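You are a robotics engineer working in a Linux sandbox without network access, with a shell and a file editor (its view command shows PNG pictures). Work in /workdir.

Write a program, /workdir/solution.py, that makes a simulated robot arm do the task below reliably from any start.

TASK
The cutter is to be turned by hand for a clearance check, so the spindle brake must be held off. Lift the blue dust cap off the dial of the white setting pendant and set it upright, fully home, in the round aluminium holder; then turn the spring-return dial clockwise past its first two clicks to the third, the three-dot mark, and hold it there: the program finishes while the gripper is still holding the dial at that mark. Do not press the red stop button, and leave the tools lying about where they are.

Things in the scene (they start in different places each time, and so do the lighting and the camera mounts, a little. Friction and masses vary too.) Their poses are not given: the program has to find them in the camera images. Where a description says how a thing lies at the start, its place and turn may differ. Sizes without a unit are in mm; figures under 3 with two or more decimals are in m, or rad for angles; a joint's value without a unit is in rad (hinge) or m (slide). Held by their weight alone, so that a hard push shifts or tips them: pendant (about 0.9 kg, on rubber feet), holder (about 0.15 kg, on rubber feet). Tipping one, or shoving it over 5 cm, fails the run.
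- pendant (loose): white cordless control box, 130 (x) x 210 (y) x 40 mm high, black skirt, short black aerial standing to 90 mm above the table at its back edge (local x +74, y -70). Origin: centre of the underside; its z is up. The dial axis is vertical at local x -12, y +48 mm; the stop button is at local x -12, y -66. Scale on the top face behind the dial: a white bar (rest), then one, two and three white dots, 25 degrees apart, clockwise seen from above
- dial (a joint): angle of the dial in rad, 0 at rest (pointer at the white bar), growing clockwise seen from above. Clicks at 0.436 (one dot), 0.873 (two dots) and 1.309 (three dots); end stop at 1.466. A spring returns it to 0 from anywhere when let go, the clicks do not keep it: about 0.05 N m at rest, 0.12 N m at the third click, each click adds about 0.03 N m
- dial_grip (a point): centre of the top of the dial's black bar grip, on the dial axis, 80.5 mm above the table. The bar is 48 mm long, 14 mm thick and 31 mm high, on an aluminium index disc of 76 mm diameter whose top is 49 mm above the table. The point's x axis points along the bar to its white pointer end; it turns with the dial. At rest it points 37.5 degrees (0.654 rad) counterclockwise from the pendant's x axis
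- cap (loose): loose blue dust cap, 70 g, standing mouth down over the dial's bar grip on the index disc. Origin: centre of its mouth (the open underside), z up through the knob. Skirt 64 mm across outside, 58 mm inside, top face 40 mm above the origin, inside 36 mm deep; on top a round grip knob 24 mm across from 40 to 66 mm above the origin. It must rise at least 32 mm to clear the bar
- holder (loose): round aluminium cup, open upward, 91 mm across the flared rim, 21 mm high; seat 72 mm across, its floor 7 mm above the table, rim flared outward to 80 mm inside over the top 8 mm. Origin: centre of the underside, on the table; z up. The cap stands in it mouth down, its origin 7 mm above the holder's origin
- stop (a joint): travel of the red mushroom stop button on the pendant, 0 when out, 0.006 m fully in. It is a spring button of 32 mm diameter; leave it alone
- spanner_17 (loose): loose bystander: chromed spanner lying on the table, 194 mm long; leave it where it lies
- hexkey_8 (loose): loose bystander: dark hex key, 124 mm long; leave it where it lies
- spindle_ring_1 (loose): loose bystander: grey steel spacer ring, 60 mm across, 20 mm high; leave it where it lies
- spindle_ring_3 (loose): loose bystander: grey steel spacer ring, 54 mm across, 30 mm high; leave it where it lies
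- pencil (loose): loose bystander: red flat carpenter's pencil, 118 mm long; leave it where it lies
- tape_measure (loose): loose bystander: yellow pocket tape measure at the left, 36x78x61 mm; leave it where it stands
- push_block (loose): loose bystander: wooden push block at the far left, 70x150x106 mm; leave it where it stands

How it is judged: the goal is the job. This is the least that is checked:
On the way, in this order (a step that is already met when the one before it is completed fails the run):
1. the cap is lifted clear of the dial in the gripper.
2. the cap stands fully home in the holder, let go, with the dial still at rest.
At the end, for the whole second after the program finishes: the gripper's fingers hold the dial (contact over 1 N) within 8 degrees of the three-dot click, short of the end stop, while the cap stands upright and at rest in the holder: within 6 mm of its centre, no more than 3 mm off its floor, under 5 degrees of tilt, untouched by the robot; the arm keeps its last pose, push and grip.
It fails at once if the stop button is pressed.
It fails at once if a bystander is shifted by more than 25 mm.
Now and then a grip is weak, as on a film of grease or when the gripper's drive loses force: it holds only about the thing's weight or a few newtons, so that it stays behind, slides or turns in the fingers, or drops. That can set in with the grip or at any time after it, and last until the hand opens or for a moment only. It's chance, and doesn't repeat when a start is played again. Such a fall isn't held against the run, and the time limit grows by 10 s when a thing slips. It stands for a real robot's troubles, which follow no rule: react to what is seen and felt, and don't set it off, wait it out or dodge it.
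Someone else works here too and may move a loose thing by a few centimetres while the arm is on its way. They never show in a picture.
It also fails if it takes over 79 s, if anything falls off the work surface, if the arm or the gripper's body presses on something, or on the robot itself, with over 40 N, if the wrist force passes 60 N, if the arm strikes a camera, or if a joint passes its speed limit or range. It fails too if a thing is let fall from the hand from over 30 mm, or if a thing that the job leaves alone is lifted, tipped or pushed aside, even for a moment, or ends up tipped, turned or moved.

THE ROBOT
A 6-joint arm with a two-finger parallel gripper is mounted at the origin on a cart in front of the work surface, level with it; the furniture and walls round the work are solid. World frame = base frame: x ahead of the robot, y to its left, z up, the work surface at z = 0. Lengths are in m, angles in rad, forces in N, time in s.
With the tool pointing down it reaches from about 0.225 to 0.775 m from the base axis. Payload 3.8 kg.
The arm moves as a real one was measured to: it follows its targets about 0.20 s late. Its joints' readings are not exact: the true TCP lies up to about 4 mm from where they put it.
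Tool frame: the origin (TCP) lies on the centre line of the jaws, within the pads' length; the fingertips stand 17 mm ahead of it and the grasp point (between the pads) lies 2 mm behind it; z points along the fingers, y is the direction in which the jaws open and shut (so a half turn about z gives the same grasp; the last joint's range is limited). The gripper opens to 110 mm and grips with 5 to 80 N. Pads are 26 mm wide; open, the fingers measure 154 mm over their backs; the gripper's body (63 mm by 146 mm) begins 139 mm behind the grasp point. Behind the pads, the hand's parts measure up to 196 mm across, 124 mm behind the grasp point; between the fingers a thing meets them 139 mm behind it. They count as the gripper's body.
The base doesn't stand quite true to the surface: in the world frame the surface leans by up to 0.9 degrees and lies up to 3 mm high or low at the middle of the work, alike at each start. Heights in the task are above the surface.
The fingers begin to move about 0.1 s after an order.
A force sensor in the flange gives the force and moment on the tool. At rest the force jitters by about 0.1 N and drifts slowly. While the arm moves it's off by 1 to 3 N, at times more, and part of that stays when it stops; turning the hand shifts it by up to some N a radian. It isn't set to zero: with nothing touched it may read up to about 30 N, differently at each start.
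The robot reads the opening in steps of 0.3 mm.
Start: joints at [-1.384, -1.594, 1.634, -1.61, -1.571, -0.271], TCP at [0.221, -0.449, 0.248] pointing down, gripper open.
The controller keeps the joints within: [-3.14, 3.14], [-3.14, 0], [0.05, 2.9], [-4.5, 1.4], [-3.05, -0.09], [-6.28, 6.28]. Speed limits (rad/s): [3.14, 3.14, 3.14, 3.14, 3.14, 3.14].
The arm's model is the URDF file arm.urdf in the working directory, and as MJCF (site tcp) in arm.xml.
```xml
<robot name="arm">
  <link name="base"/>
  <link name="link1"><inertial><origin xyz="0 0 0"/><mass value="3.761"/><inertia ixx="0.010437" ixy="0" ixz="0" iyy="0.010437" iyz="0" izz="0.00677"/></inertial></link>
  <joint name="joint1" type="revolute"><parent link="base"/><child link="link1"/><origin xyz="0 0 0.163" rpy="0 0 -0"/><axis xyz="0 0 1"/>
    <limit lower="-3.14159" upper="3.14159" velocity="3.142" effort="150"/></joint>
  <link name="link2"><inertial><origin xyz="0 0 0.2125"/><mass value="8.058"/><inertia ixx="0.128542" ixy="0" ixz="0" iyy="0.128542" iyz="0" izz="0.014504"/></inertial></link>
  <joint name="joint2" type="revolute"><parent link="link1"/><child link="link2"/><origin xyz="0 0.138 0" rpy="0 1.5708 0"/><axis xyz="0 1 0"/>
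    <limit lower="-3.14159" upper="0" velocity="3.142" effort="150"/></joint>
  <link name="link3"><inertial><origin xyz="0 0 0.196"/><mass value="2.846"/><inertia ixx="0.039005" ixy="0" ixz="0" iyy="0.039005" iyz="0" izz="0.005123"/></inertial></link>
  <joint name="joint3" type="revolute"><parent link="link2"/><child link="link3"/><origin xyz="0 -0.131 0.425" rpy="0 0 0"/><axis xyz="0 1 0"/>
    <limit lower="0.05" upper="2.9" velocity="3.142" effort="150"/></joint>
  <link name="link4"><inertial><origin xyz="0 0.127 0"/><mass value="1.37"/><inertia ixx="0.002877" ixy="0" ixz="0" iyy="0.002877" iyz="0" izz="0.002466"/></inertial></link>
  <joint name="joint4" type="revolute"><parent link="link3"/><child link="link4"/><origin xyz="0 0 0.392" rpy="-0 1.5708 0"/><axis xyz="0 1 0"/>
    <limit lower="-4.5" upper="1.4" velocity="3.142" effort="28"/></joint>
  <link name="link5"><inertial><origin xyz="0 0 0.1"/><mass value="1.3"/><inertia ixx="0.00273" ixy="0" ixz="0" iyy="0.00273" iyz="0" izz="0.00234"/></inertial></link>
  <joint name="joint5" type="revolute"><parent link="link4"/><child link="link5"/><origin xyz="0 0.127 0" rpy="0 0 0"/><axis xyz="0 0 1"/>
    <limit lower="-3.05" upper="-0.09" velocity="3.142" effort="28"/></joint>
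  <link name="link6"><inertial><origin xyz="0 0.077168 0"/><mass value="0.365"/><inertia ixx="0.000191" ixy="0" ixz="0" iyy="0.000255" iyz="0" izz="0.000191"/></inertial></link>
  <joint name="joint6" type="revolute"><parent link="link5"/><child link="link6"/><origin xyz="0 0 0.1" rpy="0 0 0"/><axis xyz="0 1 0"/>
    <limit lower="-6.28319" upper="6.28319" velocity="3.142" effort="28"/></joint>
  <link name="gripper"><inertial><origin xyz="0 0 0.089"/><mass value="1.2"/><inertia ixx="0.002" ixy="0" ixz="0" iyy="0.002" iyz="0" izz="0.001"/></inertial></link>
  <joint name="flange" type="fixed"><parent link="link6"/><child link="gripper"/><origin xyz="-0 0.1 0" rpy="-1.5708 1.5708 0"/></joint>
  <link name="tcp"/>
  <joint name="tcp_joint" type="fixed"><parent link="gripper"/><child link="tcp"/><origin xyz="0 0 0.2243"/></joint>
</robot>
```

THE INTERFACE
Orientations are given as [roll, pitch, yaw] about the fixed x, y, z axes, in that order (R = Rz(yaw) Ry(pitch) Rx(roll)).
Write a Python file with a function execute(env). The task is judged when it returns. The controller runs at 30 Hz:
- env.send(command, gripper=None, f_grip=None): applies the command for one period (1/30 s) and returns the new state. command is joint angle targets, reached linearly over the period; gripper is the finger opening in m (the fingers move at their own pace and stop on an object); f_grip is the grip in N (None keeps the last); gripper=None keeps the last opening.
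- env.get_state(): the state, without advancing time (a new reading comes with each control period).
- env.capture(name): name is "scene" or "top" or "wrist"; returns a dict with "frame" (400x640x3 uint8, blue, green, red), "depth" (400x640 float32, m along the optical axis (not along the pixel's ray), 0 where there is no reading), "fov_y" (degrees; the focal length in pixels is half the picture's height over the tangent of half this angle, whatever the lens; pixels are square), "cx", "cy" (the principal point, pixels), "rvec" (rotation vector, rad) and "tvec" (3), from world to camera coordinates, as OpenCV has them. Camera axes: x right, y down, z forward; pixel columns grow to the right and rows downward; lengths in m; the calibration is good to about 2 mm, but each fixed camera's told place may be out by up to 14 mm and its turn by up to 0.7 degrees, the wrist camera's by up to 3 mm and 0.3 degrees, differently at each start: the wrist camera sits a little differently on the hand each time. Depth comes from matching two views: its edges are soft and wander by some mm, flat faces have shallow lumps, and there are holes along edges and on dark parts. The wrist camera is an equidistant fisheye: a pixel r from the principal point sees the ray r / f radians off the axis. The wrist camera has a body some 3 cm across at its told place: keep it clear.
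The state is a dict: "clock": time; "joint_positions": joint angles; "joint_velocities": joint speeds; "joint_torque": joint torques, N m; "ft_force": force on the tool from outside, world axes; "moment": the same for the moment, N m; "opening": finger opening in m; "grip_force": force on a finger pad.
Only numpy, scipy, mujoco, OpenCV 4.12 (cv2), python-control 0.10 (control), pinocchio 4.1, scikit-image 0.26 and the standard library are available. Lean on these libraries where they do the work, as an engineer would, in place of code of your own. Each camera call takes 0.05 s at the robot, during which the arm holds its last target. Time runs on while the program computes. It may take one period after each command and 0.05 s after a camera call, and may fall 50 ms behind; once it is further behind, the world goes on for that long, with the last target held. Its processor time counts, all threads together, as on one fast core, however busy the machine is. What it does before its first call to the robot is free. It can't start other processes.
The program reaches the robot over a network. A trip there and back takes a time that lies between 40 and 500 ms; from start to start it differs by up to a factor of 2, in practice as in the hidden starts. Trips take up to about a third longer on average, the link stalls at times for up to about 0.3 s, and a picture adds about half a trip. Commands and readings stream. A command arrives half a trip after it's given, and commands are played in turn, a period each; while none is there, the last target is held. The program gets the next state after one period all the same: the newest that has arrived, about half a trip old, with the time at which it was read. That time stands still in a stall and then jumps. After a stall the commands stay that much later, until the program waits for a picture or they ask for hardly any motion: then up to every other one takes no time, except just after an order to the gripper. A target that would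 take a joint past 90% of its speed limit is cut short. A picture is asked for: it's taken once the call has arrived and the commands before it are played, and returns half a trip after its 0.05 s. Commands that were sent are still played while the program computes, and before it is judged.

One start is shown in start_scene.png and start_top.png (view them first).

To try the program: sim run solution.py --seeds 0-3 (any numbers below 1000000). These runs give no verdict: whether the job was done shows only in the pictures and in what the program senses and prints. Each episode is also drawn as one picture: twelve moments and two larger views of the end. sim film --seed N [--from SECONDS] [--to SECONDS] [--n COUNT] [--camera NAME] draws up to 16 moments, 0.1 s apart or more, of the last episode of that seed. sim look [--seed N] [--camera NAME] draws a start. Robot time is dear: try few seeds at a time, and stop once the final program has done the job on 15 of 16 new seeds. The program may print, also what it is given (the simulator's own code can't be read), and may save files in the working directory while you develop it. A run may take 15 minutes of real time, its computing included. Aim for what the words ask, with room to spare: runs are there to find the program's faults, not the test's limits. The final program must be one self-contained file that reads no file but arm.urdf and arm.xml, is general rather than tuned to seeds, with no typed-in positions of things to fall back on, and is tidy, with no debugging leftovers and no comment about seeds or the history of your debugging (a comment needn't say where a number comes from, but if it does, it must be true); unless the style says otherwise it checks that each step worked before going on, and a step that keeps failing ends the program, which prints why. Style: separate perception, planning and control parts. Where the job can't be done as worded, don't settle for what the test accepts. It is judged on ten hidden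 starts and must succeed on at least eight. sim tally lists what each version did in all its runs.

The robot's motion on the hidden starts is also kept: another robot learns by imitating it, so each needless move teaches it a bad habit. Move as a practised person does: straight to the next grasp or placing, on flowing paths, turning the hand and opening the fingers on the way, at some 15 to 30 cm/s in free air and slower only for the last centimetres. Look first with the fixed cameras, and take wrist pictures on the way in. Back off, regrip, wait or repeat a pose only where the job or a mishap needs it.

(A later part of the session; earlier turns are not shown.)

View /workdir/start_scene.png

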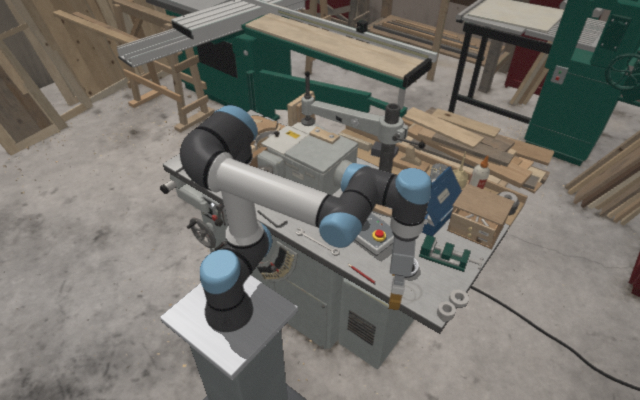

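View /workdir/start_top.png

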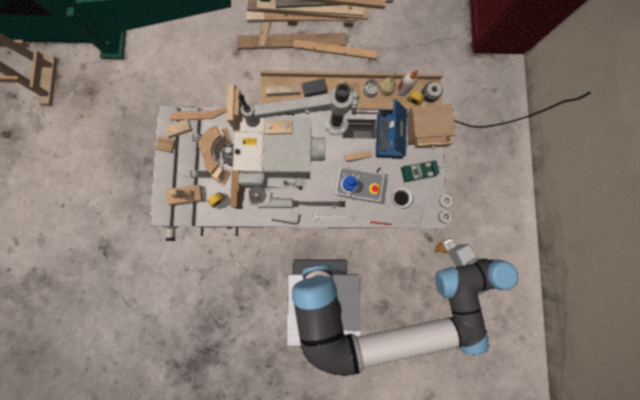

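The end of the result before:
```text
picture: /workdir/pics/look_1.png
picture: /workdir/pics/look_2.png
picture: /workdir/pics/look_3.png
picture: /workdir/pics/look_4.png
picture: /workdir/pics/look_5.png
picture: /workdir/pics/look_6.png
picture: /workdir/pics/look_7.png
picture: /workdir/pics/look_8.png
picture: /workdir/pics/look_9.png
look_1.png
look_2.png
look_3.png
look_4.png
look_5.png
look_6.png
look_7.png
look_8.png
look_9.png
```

```bash
cd /workdir; python -c "
import cv2,numpy as np
L=[cv2.imread(f'pics/look_{i}.png') for i in range(1,9)];print(L[0].shape)
L=[cv2.resize(a[110:250,280:480],None,fx=3,fy=3,interpolation=cv2.INTER_CUBIC) for a in L]
L.append(L[0]*0)
cv2.imwrite('/tmp/a.png',np.vstack([np.hstack(L[i:i+3]) for i in (0,3,6)]))"
```

View /tmp/a.png

View /workdir/pics/look_9.png

```text
(400, 640, 3)
```

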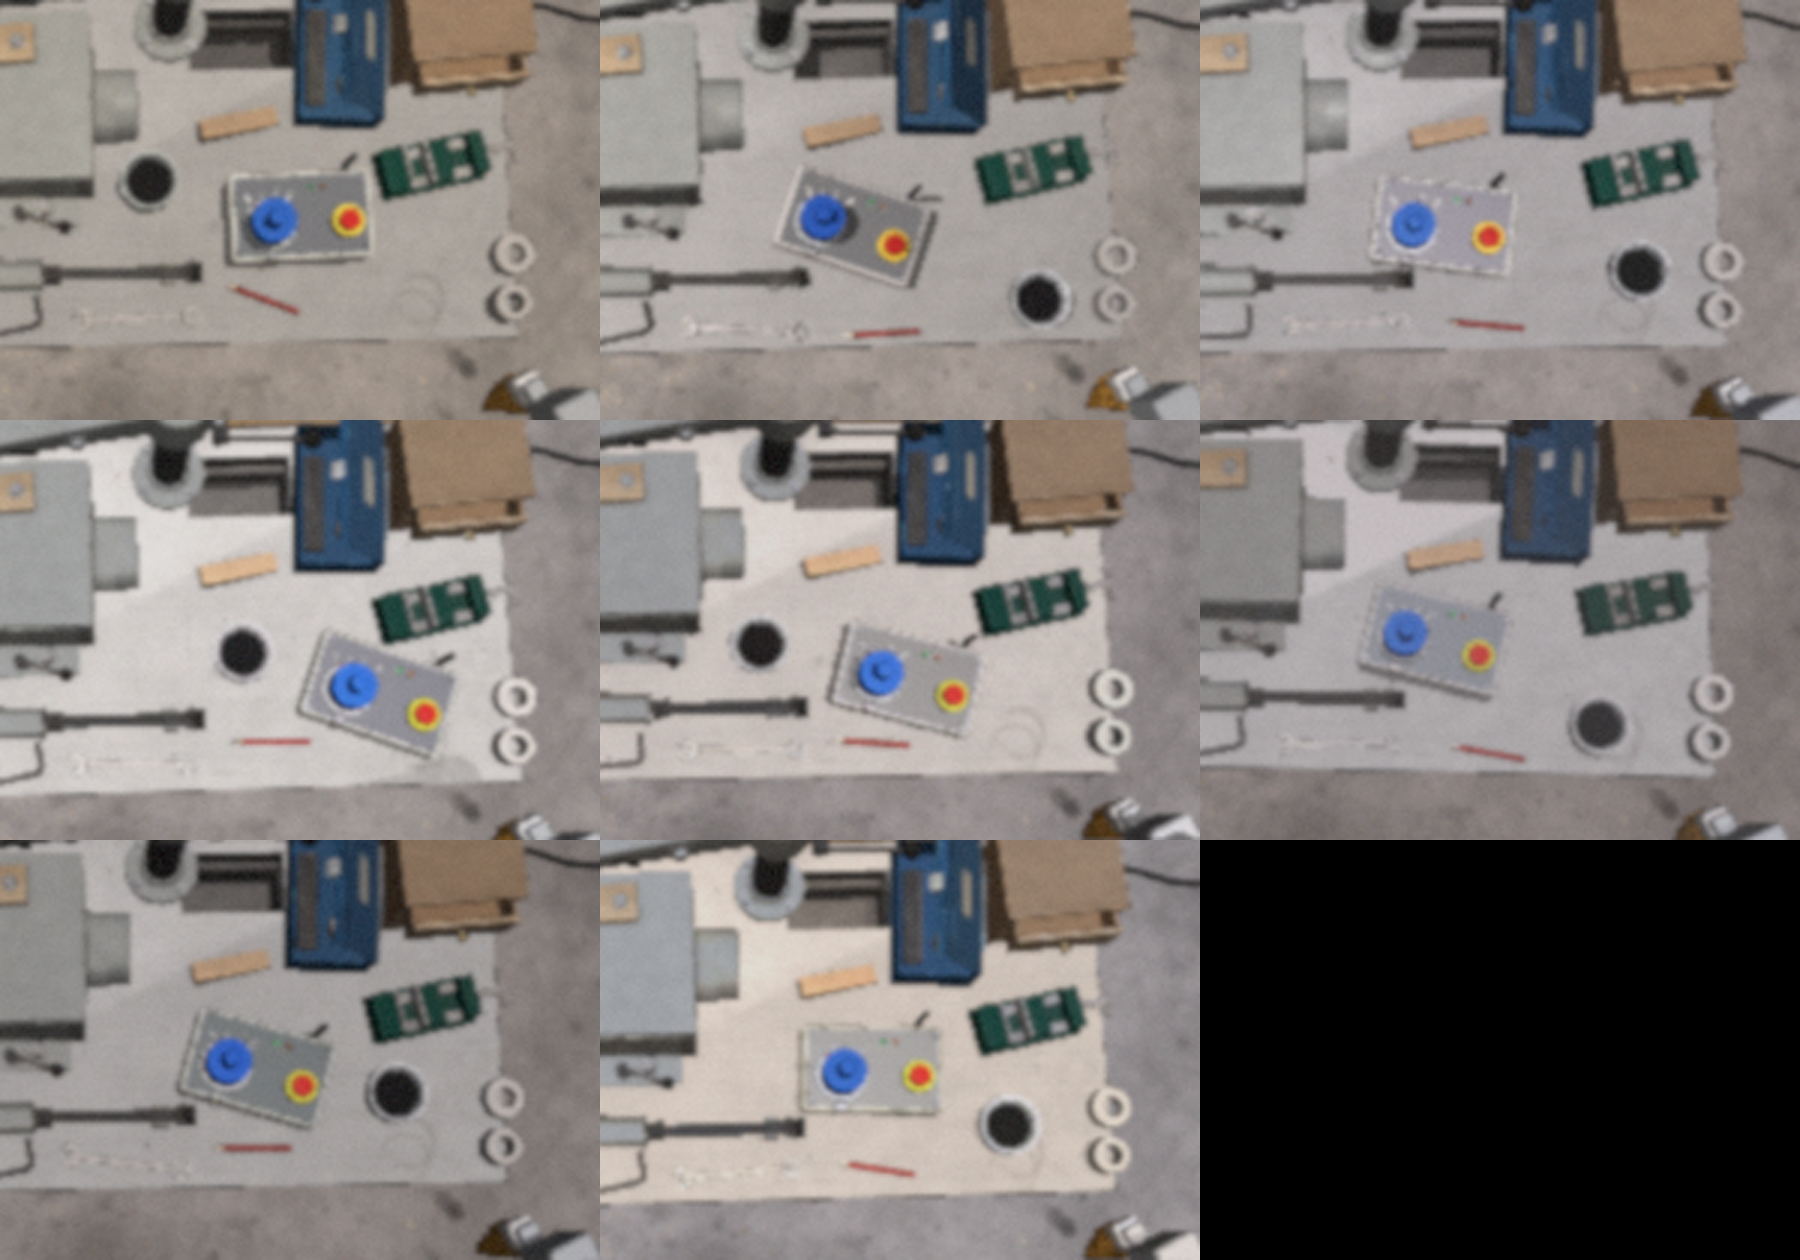

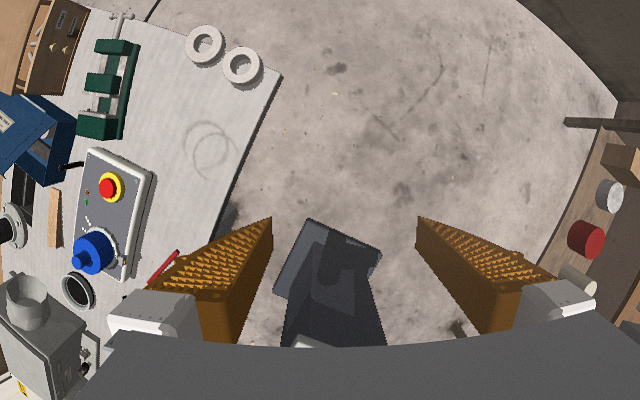

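```bash
mkdir -p /workdir/dev/data; cd /workdir; cat > dev/probe0.py <<'E'
import numpy as np, pickle, mujoco, cv2
def execute(env):
    m=mujoco.MjModel.from_xml_path('arm.xml'); d=mujoco.MjData(m)
    s=env.get_state(); print(s)
    out={'s':s}
    for n in ('top','scene','wrist'):
        out[n]=env.capture(n); print(n,env.get_state()['clock'],{k:v for k,v in out[n].items() if k not in('frame','depth')})
    d.qpos[:]=s['joint_positions']; mujoco.mj_forward(m,d)
    R=d.site_xmat[0].reshape(3,3); p=d.site_xpos[0]; print(R,p)
    c=out['wrist']; Rc=cv2.Rodrigues(np.array(c['rvec'],float))[0]; pc=-Rc.T@np.array(c['tvec'])
    print('cam in tool',R.T@(pc-p),R.T@Rc.T)
    pickle.dump(out,open('dev/data/p0.pkl','wb'))
E
sim run dev/probe0.py --seeds 1
```

```text
seed 1: ran (2.22 s)
  peaks (forces smoothed over 0.04 s; joint_speed as a share of its limit): {'wrist_N': 0.03, 'joint_speed': 0.0}
  printed:
    {'clock': 0.0, 'joint_positions': array([-1.384296, -1.594296,  1.6338  , -1.610304, -1.5708  , -0.271296]), 'joint_velocities': array([-0.00082109,  0.00112969, -0.00306408, -0.00048886,  0.00353237,
            0.00238369]), 'joint_torque': array([-6.11302975e-02, -2.38190985e+01, -2.45257143e+01, -2.78886102e+00,
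           -1.33285849e-02,  5.45031247e-03]), 'ft_force': array([ 0.71883072, -4.99669937, -2.212875  ]), 'moment': array([-0.0505768 , -0.00233719,  0.00591366]), 'grip_force': 0.0, 'opening': 0.110484}
    top 0.2167 {'fov_y': 63.87331812495683, 'cx': 320.0136586865869, 'cy': 197.78117632505288, 'rvec': array([ 2.1467091 , -2.18742646,  0.12238318]), 'tvec': array([0.05636349, 0.46659181, 1.38299014])}
    scene 0.4667 {'fov_y': 46.1617380423146, 'cx': 313.26353408926013, 'cy': 204.67262857610908, 'rvec': array([ 2.12728142, -1.02595466,  0.45172798]), 'tvec': array([-0.27666184,  0.35166655,  1.4751906 ])}
    wrist 0.8333 {'fov_y': 65.70646984690485, 'cx': 321.2752767808742, 'cy': 201.26215409016902, 'rvec': array([-0.69907371,  2.9934257 ,  0.33502634]), 'tvec': array([0.02132654, 0.45775836, 0.56726162])}
    [[-4.41969129e-01  8.97030261e-01 -9.95622078e-07]
     [ 8.97030261e-01  4.41969129e-01  4.55186236e-06]
     [ 4.52319251e-06  1.11867951e-06 -1.00000000e+00]] [ 0.22099471 -0.44850826  0.24809935]
    cam in tool [-0.07169896  0.02133049 -0.20410551] [[-9.28905739e-04  9.75316553e-01  2.20809324e-01]
     [-9.99998921e-01 -1.15730555e-03  9.05009443e-04]
     [ 1.13821455e-03 -2.20808245e-01  9.75316576e-01]]
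1 run
```

```bash
cd /workdir; cat > dev/hm.py <<'E'
import pickle,numpy as np,cv2
o=pickle.load(open('dev/data/p0.pkl','rb'))
def cloud(c,fish):
    f=200/np.tan(np.radians(c['fov_y'])/2); v,u=np.mgrid[:400,:640]
    x=(u-c['cx'])/f;y=(v-c['cy'])/f
    if fish:
        r=np.hypot(x,y)+1e-9;k=np.tan(np.minimum(r,1.5))/r;x=x*k;y=y*k
    P=np.stack([x,y,np.ones_like(x)],-1)*c['depth'][...,None]
    R=cv2.Rodrigues(c['rvec'])[0]
    return (P-c['tvec'])@R
ims=[]
for n in('top','wrist'):
    c=o[n];P=cloud(c,n=='wrist');z=P[...,2]
    print(-cv2.Rodrigues(c['rvec'])[0].T@c['tvec'])
    im=cv2.applyColorMap(np.uint8(np.clip((z+.02)/.27,0,1)*255),cv2.COLORMAP_TURBO);im[c['depth']==0]=0
    a=np.hstack([c['frame'],im]) 
    if n=='top':
        a=np.hstack([cv2.resize(i[60:260,190:510],None,fx=2,fy=2,interpolation=0) for i in (c['frame'],im)])
        for (u,v) in [(371,183),(396,183),(330,170),(300,150),(318,148),(330,201),(280,203),(390,130),(402,110),(420,165),(340,95),(450,194),(400,215)]: print(u,v,P[v,u].round(3))
    ims.append(a)
cv2.imwrite('/tmp/a.png',np.vstack(ims))
E
python dev/hm.py
```

View /tmp/a.png

```text
[0.31444535 0.05443871 1.42537961]
371 183 [ 0.518 -0.166  0.098]
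396 183 [ 0.523 -0.283  0.05 ]
330 170 [0.595 0.    0.002]
300 150 [0.649 0.125 0.157]
318 148 [0.666 0.052 0.121]
330 201 [0.453 0.004 0.026]
280 203 [0.447 0.222 0.036]
390 130 [ 0.782 -0.283 -0.018]
402 110 [ 0.825 -0.306  0.115]
420 165 [ 0.61  -0.406  0.004]
340 95 [ 0.809 -0.03   0.312]
450 194 [0.314 0.054 1.425]
400 215 [ 0.387 -0.309 -0.01 ]
[ 0.27181773 -0.5033979   0.45220455]
```

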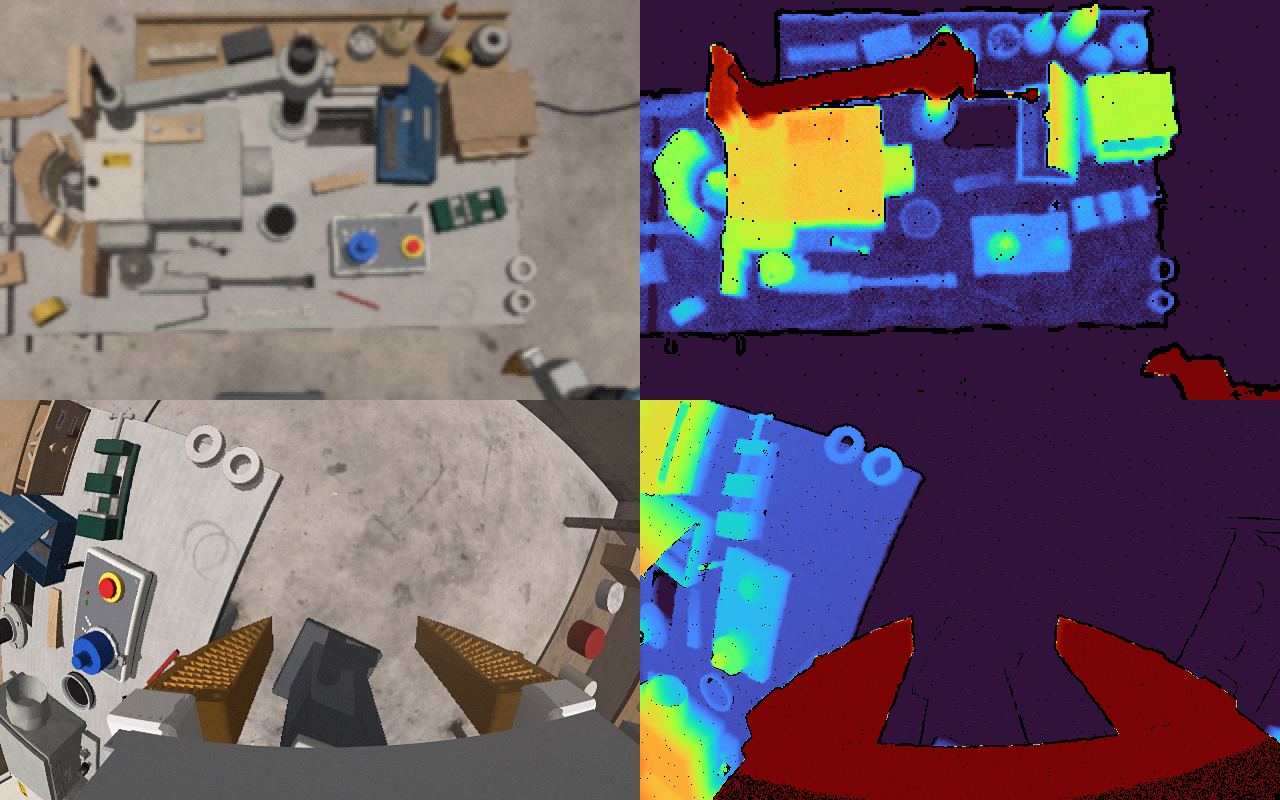

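```bash
cd /workdir; cat > dev/probe1.py <<'E'
import numpy as np, pickle, mujoco, cv2, time
from scipy.spatial.transform import Rotation as Rot
m=mujoco.MjModel.from_xml_path('arm.xml'); d=mujoco.MjData(m)
def fk(q):
    d.qpos[:]=q; mujoco.mj_kinematics(m,d); mujoco.mj_comPos(m,d); return d.site_xpos[0].copy(), d.site_xmat[0].reshape(3,3).copy()
def ik(p,yaw,q):
    R=Rot.from_euler('xyz',[np.pi,0,yaw]).as_matrix(); q=q.copy(); J=np.zeros((6,6))
    for i in range(5):
        a,b=fk(q); mujoco.mj_jacSite(m,d,J[:3],J[3:],0)
        q+=np.linalg.solve(J,np.r_[p-a,Rot.from_matrix(R@b.T).as_rotvec()])
    return q
def cloud(c,fish):
    f=200/np.tan(np.radians(c['fov_y'])/2); v,u=np.mgrid[:400,:640]
    x=(u-c['cx'])/f;y=(v-c['cy'])/f
    if fish:
        r=np.hypot(x,y)+1e-9;k=np.tan(np.minimum(r,1.5))/r;x=x*k;y=y*k
    P=np.stack([x,y,np.ones_like(x)],-1)*c['depth'][...,None]
    return (P-c['tvec'])@cv2.Rodrigues(c['rvec'])[0]
def execute(env):
    log=[];caps=[]
    s=env.get_state(); S={'q':s['joint_positions'].copy()}
    p,R=fk(S['q']); S['x']=np.r_[p,np.arctan2(R[1,0],R[0,0])]
    def cap(n,tag):
        c=env.capture(n); caps.append((tag,n,c,env.get_state())); return c
    def go(x,T,g=None,f=None,hold=0):
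        x=np.array(x,float);x0=S['x'];n=int(T*30)
        for i in range(n+hold):
            t=min(1,(i+1)/n);xx=x0+(x-x0)*(10*t**3-15*t**4+6*t**5)
            S['q']=ik(xx[:3],xx[3],S['q']); log.append((xx,env.send(S['q'],g,f)))
        S['x']=x
    def blue(c,fish):
        P=cloud(c,fish);h=cv2.cvtColor(c['frame'],cv2.COLOR_BGR2HSV)
        k=(h[...,0]>103)&(h[...,0]<120)&(h[...,1]>140)&(P[...,2]>.07)&(P[...,2]<.13)&(P[...,0]<.65)&(P[...,0]>.35)&(c['depth']>0)
        Q=P[k];Q=Q[Q[:,2]>np.percentile(Q[:,2],98)-.006];return np.median(Q,0)
    c=cap('top','top'); cap('wrist','start'); b=blue(c,0); print(b)
    Y=np.radians(200)
    go([b[0],b[1],.17,Y],2,.055); cap('wrist','cap_moving'); go(S['x'],.5); c=cap('wrist','cap'); b=blue(c,1); print(b)
    go([b[0],b[1],b[2]-.005,Y],1,hold=6); go(S['x'],1.2,0,30); cap('wrist','grip')
    go(S['x']+[0,0,.05,0],1,hold=8);cap('wrist','lift')
    H=[.595,0.0]
    go([H[0],H[1],S['x'][2],Y],1.3,hold=8);cap('wrist','h_hi')
    go([H[0],H[1],.11,Y],.8,hold=8);cap('wrist','h_lo')
    go([H[0],H[1],.16,Y],.8);go([b[0],b[1]+.0,.165,Y],1.3,hold=8);cap('wrist','dial')
    pickle.dump((log,caps),open('dev/data/p1.pkl','wb'))
E
sim run dev/probe1.py --seeds 1; python -c "
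import pickle,cv2,numpy as np
log,caps=pickle.load(open('dev/data/p1.pkl','rb'))
L=[c[2]['frame'] for c in caps[3:]]
cv2.imwrite('/tmp/a.png',np.vstack([np.hstack(L[i:i+2]) for i in (0,2,4)]))"
```

View /tmp/a.png

```text
seed 1: ran (15.23 s)
  peaks (forces smoothed over 0.04 s; joint_speed as a share of its limit): {'wrist_N': 1.43, 'joint_speed': 0.25}
  printed:
    [ 0.52490848 -0.17332652  0.10487609]
    [ 0.530244   -0.18515689  0.12151584]
seed 1 drawn, picture: /workdir/pics/film_2_1.png
1 run
```

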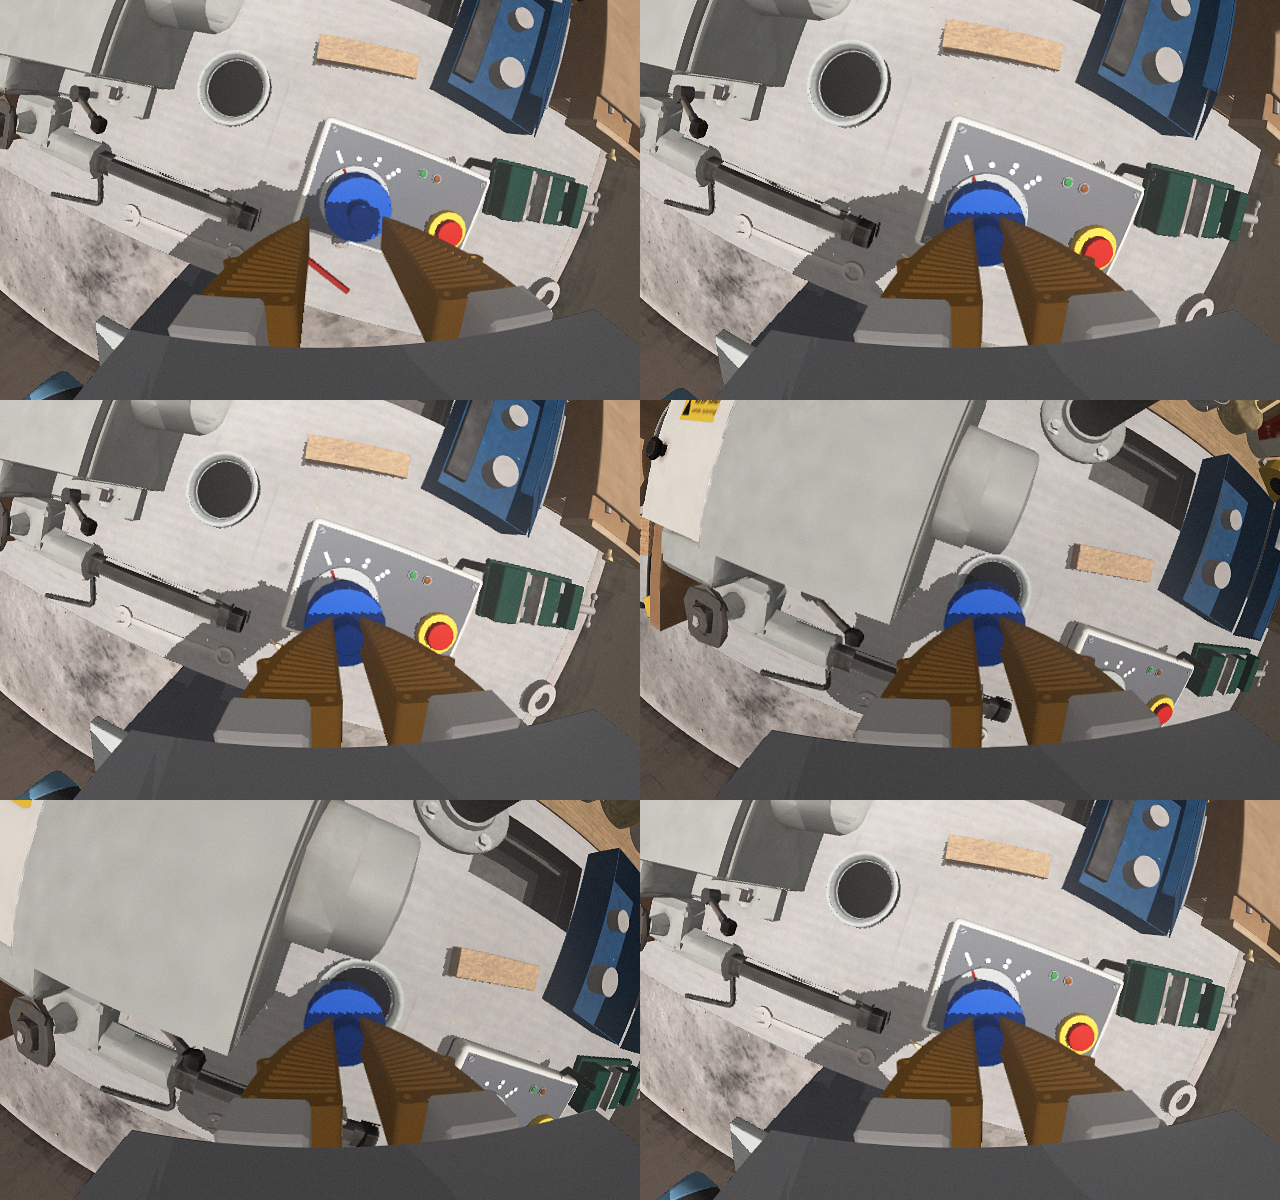

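```bash
cd /workdir; cat > dev/an1.py <<'E'
import sys;sys.path.insert(0,'dev')
from probe1 import *
np.set_printoptions(precision=4,suppress=True,linewidth=170)
log,caps=pickle.load(open('dev/data/p1.pkl','rb'))
ims=[]
for tag,n,c,s in caps[1:]:
    p,R=fk(s['joint_positions']);Rc=cv2.Rodrigues(c['rvec'])[0];pc=-Rc.T@c['tvec']
    print(tag,s['clock'],p,R.T@(pc-p),Rot.from_matrix(R.T@Rc.T).as_rotvec(),s['opening'],s['grip_force'])
    P=cloud(c,1)
    if tag in('cap','lift','h_hi','h_lo'):
        im=cv2.applyColorMap(np.uint8(np.clip((P[...,2]+.0)/(.13 if tag=='cap' else .05),0,1)*255),cv2.COLORMAP_TURBO);im[c['depth']==0]=0
        ims.append(np.hstack([cv2.resize(i[40:280,170:490],None,fx=2,fy=2,interpolation=0) for i in (c['frame'],im)]))
cv2.imwrite('/tmp/a.png',np.vstack(ims[:3]))
for i,(x,s) in enumerate(log):
    if i%4==0 and i<220: print(i,'%.3f'%s['clock'],x[:3],fk(s['joint_positions'])[0],s['ft_force'].round(1),s['moment'].round(2),'%.4f %.1f'%(s['opening'],s['grip_force']))
E
python dev/an1.py
```

View /tmp/a.png

```text
start 0.4667 [ 0.221  -0.4485  0.2481] [-0.0717  0.0213 -0.2041] [-0.1756  0.174  -1.5648] 0.110484 0.0
cap_moving 2.8417 [ 0.5238 -0.1743  0.1703] [-0.0681  0.0185 -0.205 ] [-0.1765  0.1723 -1.5496] 0.054901 0.0
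cap 3.6583 [ 0.5249 -0.1733  0.17  ] [-0.0717  0.0213 -0.2041] [-0.1756  0.174  -1.5648] 0.054901 0.0
grip 6.3583 [ 0.5303 -0.1852  0.1166] [-0.0717  0.0213 -0.2041] [-0.1756  0.174  -1.5648] 0.020801 30.00535799539648
lift 7.925 [ 0.5302 -0.1851  0.1663] [-0.0717  0.0213 -0.2038] [-0.1756  0.174  -1.5648] 0.020801 29.998435825109482
h_hi 9.8167 [ 0.5949 -0.0002  0.1664] [-0.0714  0.0209 -0.2041] [-0.1756  0.174  -1.5649] 0.020801 29.99844037927687
h_lo 11.1833 [0.5949 0.     0.1101] [-0.0717  0.0213 -0.2045] [-0.1758  0.174  -1.5648] 0.020801 29.998575303470716
dial 13.85 [ 0.5303 -0.1849  0.1649] [-0.0721  0.0217 -0.2041] [-0.1757  0.174  -1.5647] 0.020801 29.998573868069798
0 0.517 [ 0.221  -0.4485  0.2481] [ 0.221  -0.4485  0.2481] [ 0.3 -4.9 -2.3] [-0.06 -0.01  0.  ] 0.1105 0.0
4 0.667 [ 0.2225 -0.4471  0.2477] [ 0.221  -0.4485  0.2481] [ 0.4 -4.8 -2.2] [-0.07 -0.01  0.01] 0.1105 0.0
8 0.800 [ 0.2291 -0.4412  0.246 ] [ 0.221  -0.4485  0.2481] [ 0.8 -5.  -2.2] [-0.06  0.   -0.  ] 0.1057 0.0
12 0.925 [ 0.2427 -0.4288  0.2425] [ 0.2216 -0.448   0.2479] [ 0.  -4.8 -2.2] [-0.11  0.04  0.  ] 0.0648 0.0
16 1.067 [ 0.2641 -0.4095  0.237 ] [ 0.2251 -0.4449  0.247 ] [-0.5 -5.7 -2. ] [-0.14  0.08 -0.  ] 0.0556 0.0
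20 1.200 [ 0.2925 -0.3838  0.2297] [ 0.2339 -0.437   0.2448] [-0.1 -5.5 -2.5] [-0.15  0.11  0.01] 0.0549 0.0
24 1.333 [ 0.3263 -0.3531  0.221 ] [ 0.2498 -0.4229  0.2407] [ 1.2 -5.3 -1.1] [-0.16  0.09  0.01] 0.0549 0.0
28 1.458 [ 0.3635 -0.3195  0.2115] [ 0.2713 -0.4039  0.2353] [ 1.6 -3.2 -3.2] [-0.14  0.08  0.02] 0.0549 0.0
32 1.600 [ 0.4013 -0.2853  0.2018] [ 0.3026 -0.3762  0.2273] [-0.4 -2.  -4. ] [-0.11  0.03  0.01] 0.0549 0.0
36 1.717 [ 0.4371 -0.2529  0.1926] [ 0.3308 -0.351   0.2202] [ 0.2 -4.4 -2.5] [-0.09  0.02  0.02] 0.0549 0.0
40 1.867 [ 0.4684 -0.2245  0.1845] [ 0.3698 -0.3162  0.2102] [ 1.1 -2.3  2.3] [-0.04 -0.02  0.02] 0.0549 0.0
44 1.983 [ 0.4934 -0.2018  0.1781] [ 0.4015 -0.2876  0.2021] [ 1.3 -2.1 -1.6] [-0.01 -0.06  0.02] 0.0549 0.0
48 2.083 [ 0.511  -0.186   0.1736] [ 0.4278 -0.2637  0.1954] [ 4.1  0.2 -2.1] [ 0.03 -0.12  0.01] 0.0549 0.0
52 2.267 [ 0.5209 -0.177   0.171 ] [ 0.47   -0.2248  0.1845] [ 3.9 -0.6 -1.1] [ 0.07 -0.15  0.01] 0.0549 0.0
56 2.400 [ 0.5246 -0.1736  0.1701] [ 0.4935 -0.2028  0.1783] [ 2.6 -1.  -0.6] [ 0.1  -0.17  0.01] 0.0549 0.0
60 2.875 [ 0.5249 -0.1733  0.17  ] [ 0.5241 -0.174   0.1702] [ 1.5  0.4 -2.2] [ 0.04 -0.07  0.  ] 0.0549 0.0
64 3.017 [ 0.5249 -0.1733  0.17  ] [ 0.5247 -0.1735  0.17  ] [ 1.4  0.2 -2.2] [ 0.02 -0.05  0.02] 0.0549 0.0
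68 3.150 [ 0.5249 -0.1733  0.17  ] [ 0.5249 -0.1734  0.17  ] [ 1.5  0.  -1.9] [ 0.01 -0.05  0.  ] 0.0549 0.0
72 3.267 [ 0.5249 -0.1733  0.17  ] [ 0.5249 -0.1733  0.17  ] [ 1.4  0.1 -2.1] [ 0.01 -0.06 -0.  ] 0.0549 0.0
76 3.708 [ 0.5249 -0.1734  0.1699] [ 0.5249 -0.1733  0.17  ] [ 1.5  0.2 -2.4] [ 0.02 -0.07 -0.  ] 0.0549 0.0
80 3.842 [ 0.5252 -0.174   0.1669] [ 0.5249 -0.1733  0.17  ] [ 1.3 -0.2 -1.8] [ 0.   -0.06  0.  ] 0.0549 0.0
84 3.983 [ 0.526  -0.1758  0.1588] [ 0.5249 -0.1734  0.1699] [ 1.3  0.4 -1.9] [-0.   -0.05 -0.01] 0.0549 0.0
88 4.117 [ 0.5272 -0.1785  0.1466] [ 0.5251 -0.1737  0.1685] [ 1.7  0.3 -1.4] [ 0.02 -0.04  0.01] 0.0549 0.0
92 4.258 [ 0.5286 -0.1814  0.1335] [ 0.5256 -0.1747  0.164 ] [ 1.8 -0.4 -1.3] [ 0.02 -0.03  0.  ] 0.0549 0.0
96 4.383 [ 0.5296 -0.1837  0.123 ] [ 0.5264 -0.1765  0.1561] [ 1.9  0.9 -0.9] [ 0.04 -0.04 -0.  ] 0.0549 0.0
100 4.517 [ 0.5301 -0.1849  0.1175] [ 0.5276 -0.179   0.1445] [ 2.5  0.6 -1.4] [ 0.01 -0.06  0.  ] 0.0549 0.0
104 4.650 [ 0.5302 -0.1852  0.1165] [ 0.5287 -0.1816  0.1328] [ 2.6 -0.6 -1.6] [ 0.01 -0.06 -0.  ] 0.0549 0.0
108 4.783 [ 0.5302 -0.1852  0.1165] [ 0.5295 -0.1835  0.1238] [ 1.9  0.1 -2.4] [-0.01 -0.06 -0.02] 0.0549 0.0
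112 4.917 [ 0.5302 -0.1852  0.1165] [ 0.53   -0.1846  0.1188] [ 1.8  0.3 -2.5] [-0.   -0.05 -0.  ] 0.0549 0.0
116 5.042 [ 0.5302 -0.1852  0.1165] [ 0.5301 -0.185   0.1172] [ 1.6  0.4 -1.5] [ 0.   -0.05 -0.  ] 0.0549 0.0
120 5.192 [ 0.5302 -0.1852  0.1165] [ 0.5302 -0.1851  0.1167] [ 1.7  0.3 -1.2] [ 0.01 -0.05 -0.  ] 0.0409 0.0
124 5.325 [ 0.5302 -0.1852  0.1165] [ 0.5303 -0.1852  0.1166] [ 1.5  0.5 -0.4] [ 0.08 -0.02  0.01] 0.0208 30.0
128 5.450 [ 0.5302 -0.1852  0.1165] [ 0.5303 -0.1852  0.1166] [ 1.4  0.7 -0.7] [ 0.1   0.02 -0.  ] 0.0208 30.0
132 5.575 [ 0.5302 -0.1852  0.1165] [ 0.5303 -0.1852  0.1166] [ 1.3  0.6 -0.5] [ 0.11  0.01 -0.  ] 0.0208 30.0
136 5.725 [ 0.5302 -0.1852  0.1165] [ 0.5303 -0.1852  0.1166] [ 1.4  0.8 -0.3] [ 0.11  0.03 -0.01] 0.0208 30.0
140 5.850 [ 0.5302 -0.1852  0.1165] [ 0.5303 -0.1852  0.1166] [ 1.5  1.  -0.4] [ 0.11  0.04 -0.  ] 0.0208 30.0
144 5.975 [ 0.5302 -0.1852  0.1165] [ 0.5303 -0.1852  0.1166] [ 1.3  1.  -0.4] [ 0.11  0.01 -0.01] 0.0208 30.0
148 6.433 [ 0.5302 -0.1852  0.1166] [ 0.5303 -0.1852  0.1166] [ 1.8  1.4 -0.1] [ 0.11  0.03 -0.  ] 0.0208 30.0
152 6.550 [ 0.5302 -0.1852  0.1194] [ 0.5303 -0.1852  0.1166] [ 1.6  0.9 -0.5] [ 0.1   0.03 -0.02] 0.0208 30.0
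156 6.700 [ 0.5302 -0.1852  0.127 ] [ 0.5303 -0.1852  0.1166] [ 1.5  0.4 -1.3] [ 0.04 -0.03 -0.01] 0.0208 30.0
160 6.833 [ 0.5302 -0.1852  0.1384] [ 0.5302 -0.1851  0.1176] [ 1.6  0.5 -3.8] [ 0.02 -0.05 -0.01] 0.0208 30.0
164 6.950 [ 0.5302 -0.1852  0.1506] [ 0.5301 -0.1851  0.1213] [ 1.1  0.7 -3.6] [ 0.01 -0.05  0.01] 0.0208 30.0
168 7.100 [ 0.5302 -0.1852  0.1604] [ 0.5302 -0.1851  0.1302] [ 1.3  0.5 -3.6] [-0.01 -0.06  0.  ] 0.0208 30.0
172 7.225 [ 0.5302 -0.1852  0.1656] [ 0.5303 -0.1852  0.1402] [ 1.6 -0.4 -4.4] [ 0.01 -0.08 -0.02] 0.0208 30.0
176 7.367 [ 0.5302 -0.1852  0.1665] [ 0.5303 -0.1852  0.1519] [ 1.  -0.1 -2.6] [ 0.02 -0.07 -0.  ] 0.0208 30.0
180 7.500 [ 0.5302 -0.1852  0.1665] [ 0.5303 -0.1852  0.1602] [ 1.7  0.2 -2.3] [ 0.01 -0.08 -0.01] 0.0208 30.0
184 7.633 [ 0.5302 -0.1852  0.1665] [ 0.5303 -0.1852  0.1645] [ 1.8  0.4 -3.4] [ 0.01 -0.06  0.  ] 0.0208 30.0
188 8.050 [ 0.5308 -0.1835  0.1665] [ 0.5302 -0.1851  0.1664] [ 2.   0.5 -3.3] [ 0.01 -0.05  0.  ] 0.0208 30.0
192 8.217 [ 0.5343 -0.1737  0.1665] [ 0.5302 -0.1851  0.1664] [ 2.   0.3 -3.6] [-0.   -0.06 -0.01] 0.0208 30.0
196 8.342 [ 0.5415 -0.153   0.1665] [ 0.5305 -0.1842  0.1664] [ 2.2 -0.9 -3.3] [-0.07 -0.02  0.01] 0.0208 30.0
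200 8.467 [ 0.552  -0.1231  0.1665] [ 0.532  -0.1801  0.1664] [ 1.6 -0.9 -3.4] [-0.12 -0.02  0.01] 0.0208 30.0
204 8.608 [ 0.5642 -0.0881  0.1665] [ 0.5362 -0.1684  0.1664] [ 1.2 -0.1 -3.8] [-0.17  0.02 -0.02] 0.0208 30.0
208 8.742 [ 0.5761 -0.0539  0.1665] [ 0.5439 -0.1471  0.1664] [ 1.5 -1.8 -3.9] [-0.13 -0.01  0.02] 0.0208 30.0
212 8.867 [ 0.5859 -0.026   0.1665] [ 0.5537 -0.1197  0.1664] [ 0.7 -1.6 -3.2] [-0.07 -0.05  0.  ] 0.0208 30.0
216 9.017 [ 0.5922 -0.008   0.1665] [ 0.567  -0.0824  0.1665] [ 1.2 -1.  -4.3] [ 0.04 -0.08  0.  ] 0.0208 30.0
```

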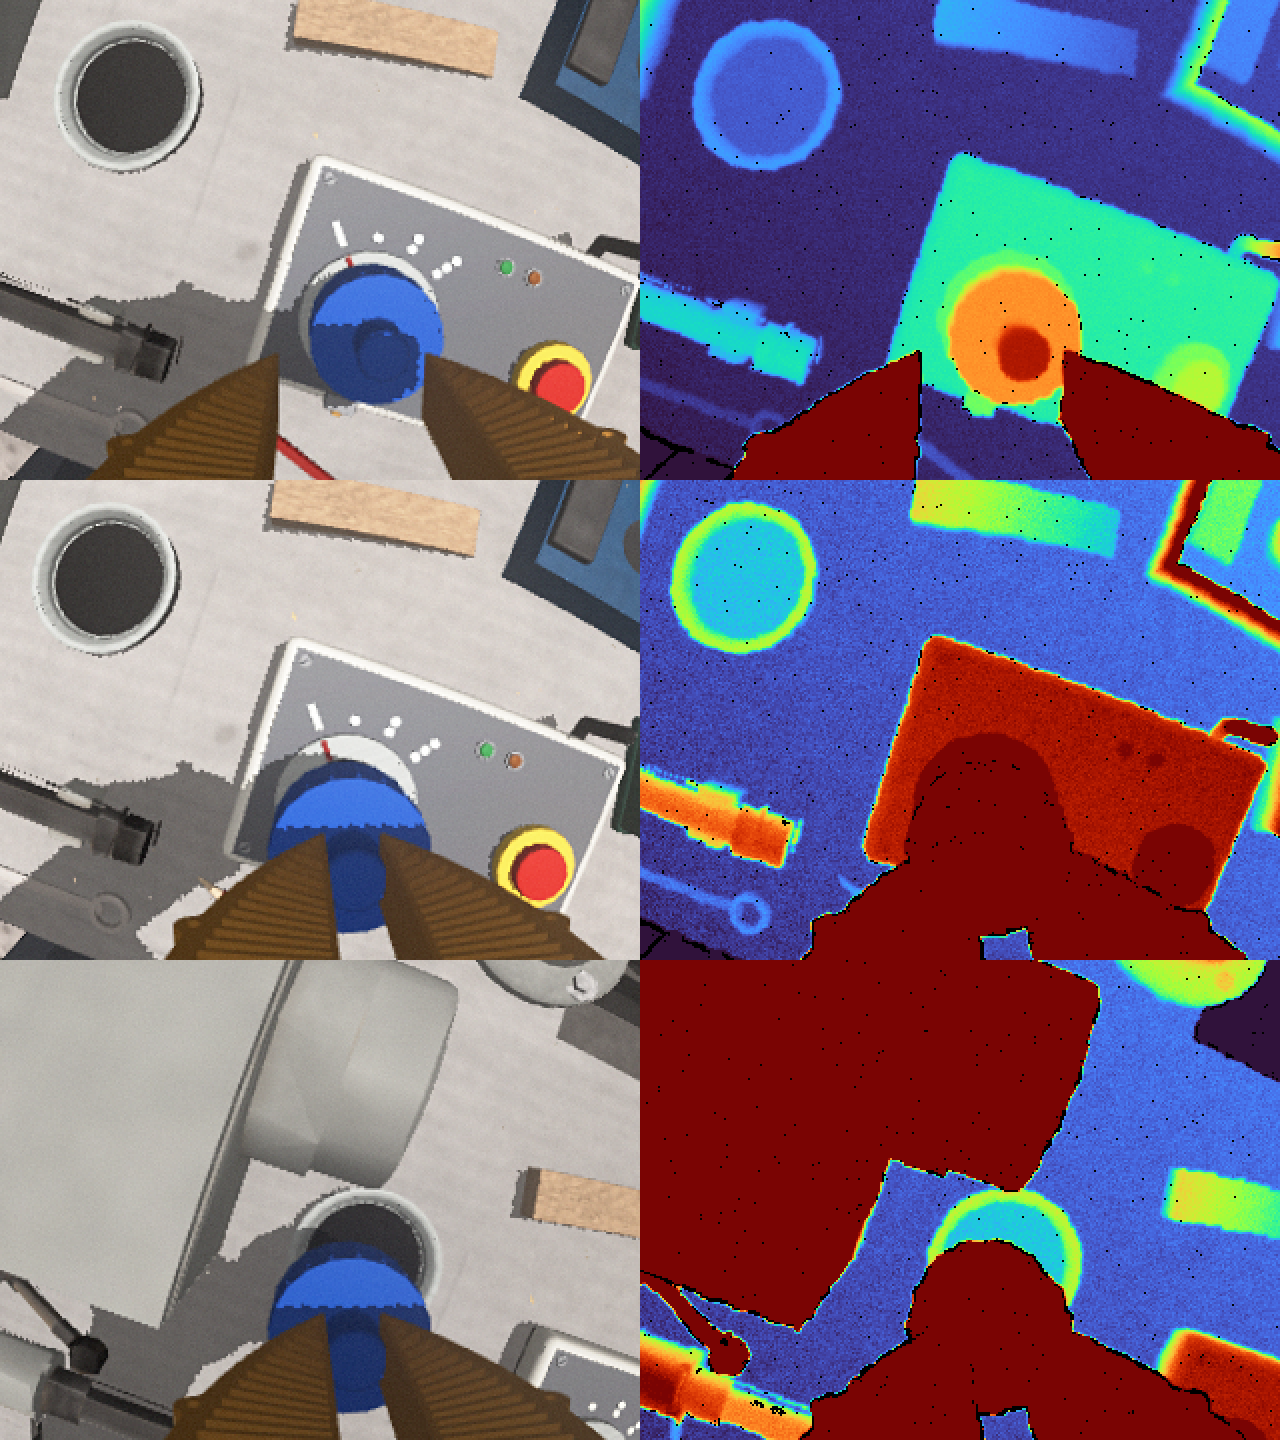

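```bash
cd /workdir; cat > dev/an2.py <<'E'
import sys;sys.path.insert(0,'dev')
from probe1 import *
np.set_printoptions(precision=4,suppress=True,linewidth=170)
log,caps=pickle.load(open('dev/data/p1.pkl','rb'))
def plot(Q,col,a,b,ra,rb,sc=5000):
    im=np.full((int((rb[1]-rb[0])*sc),int((ra[1]-ra[0])*sc),3),255,np.uint8)
    for g in np.arange(-.2,.2,.01):
        cc=(0,0,255) if abs(g)<1e-6 else (220,220,220)
        cv2.line(im,(int(round((g-ra[0])*sc)),0),(int(round((g-ra[0])*sc)),2000),cc);cv2.line(im,(0,int(round((g-rb[0])*sc))),(2000,int(round((g-rb[0])*sc))),cc)
    for q,c in zip(Q,col): cv2.circle(im,(int((q[a]-ra[0])*sc),int((q[b]-rb[0])*sc)),1,tuple(int(i) for i in c),-1)
    return im
rows=[]
for tag,n,c,s in caps[1:]:
    if tag not in('start','cap','lift'):continue
    p,R=fk(s['joint_positions']);P=(cloud(c,1)-p)@R
    k=(c['depth']>0)&(abs(P[...,0])<.04)&(abs(P[...,1])<.08)&(P[...,2]>-.06)&(P[...,2]<.05)
    Q=P[k];col=c['frame'][k]
    rows.append(np.hstack([plot(Q,col,1,2,(-.08,.08),(-.06,.04)),plot(Q,col,0,2,(-.04,.04),(-.06,.04)),plot(Q,col,1,0,(-.08,.08),(-.06,.04))]))
cv2.imwrite('/tmp/a.png',np.vstack(rows))
E
python dev/an2.py
```

View /tmp/a.png

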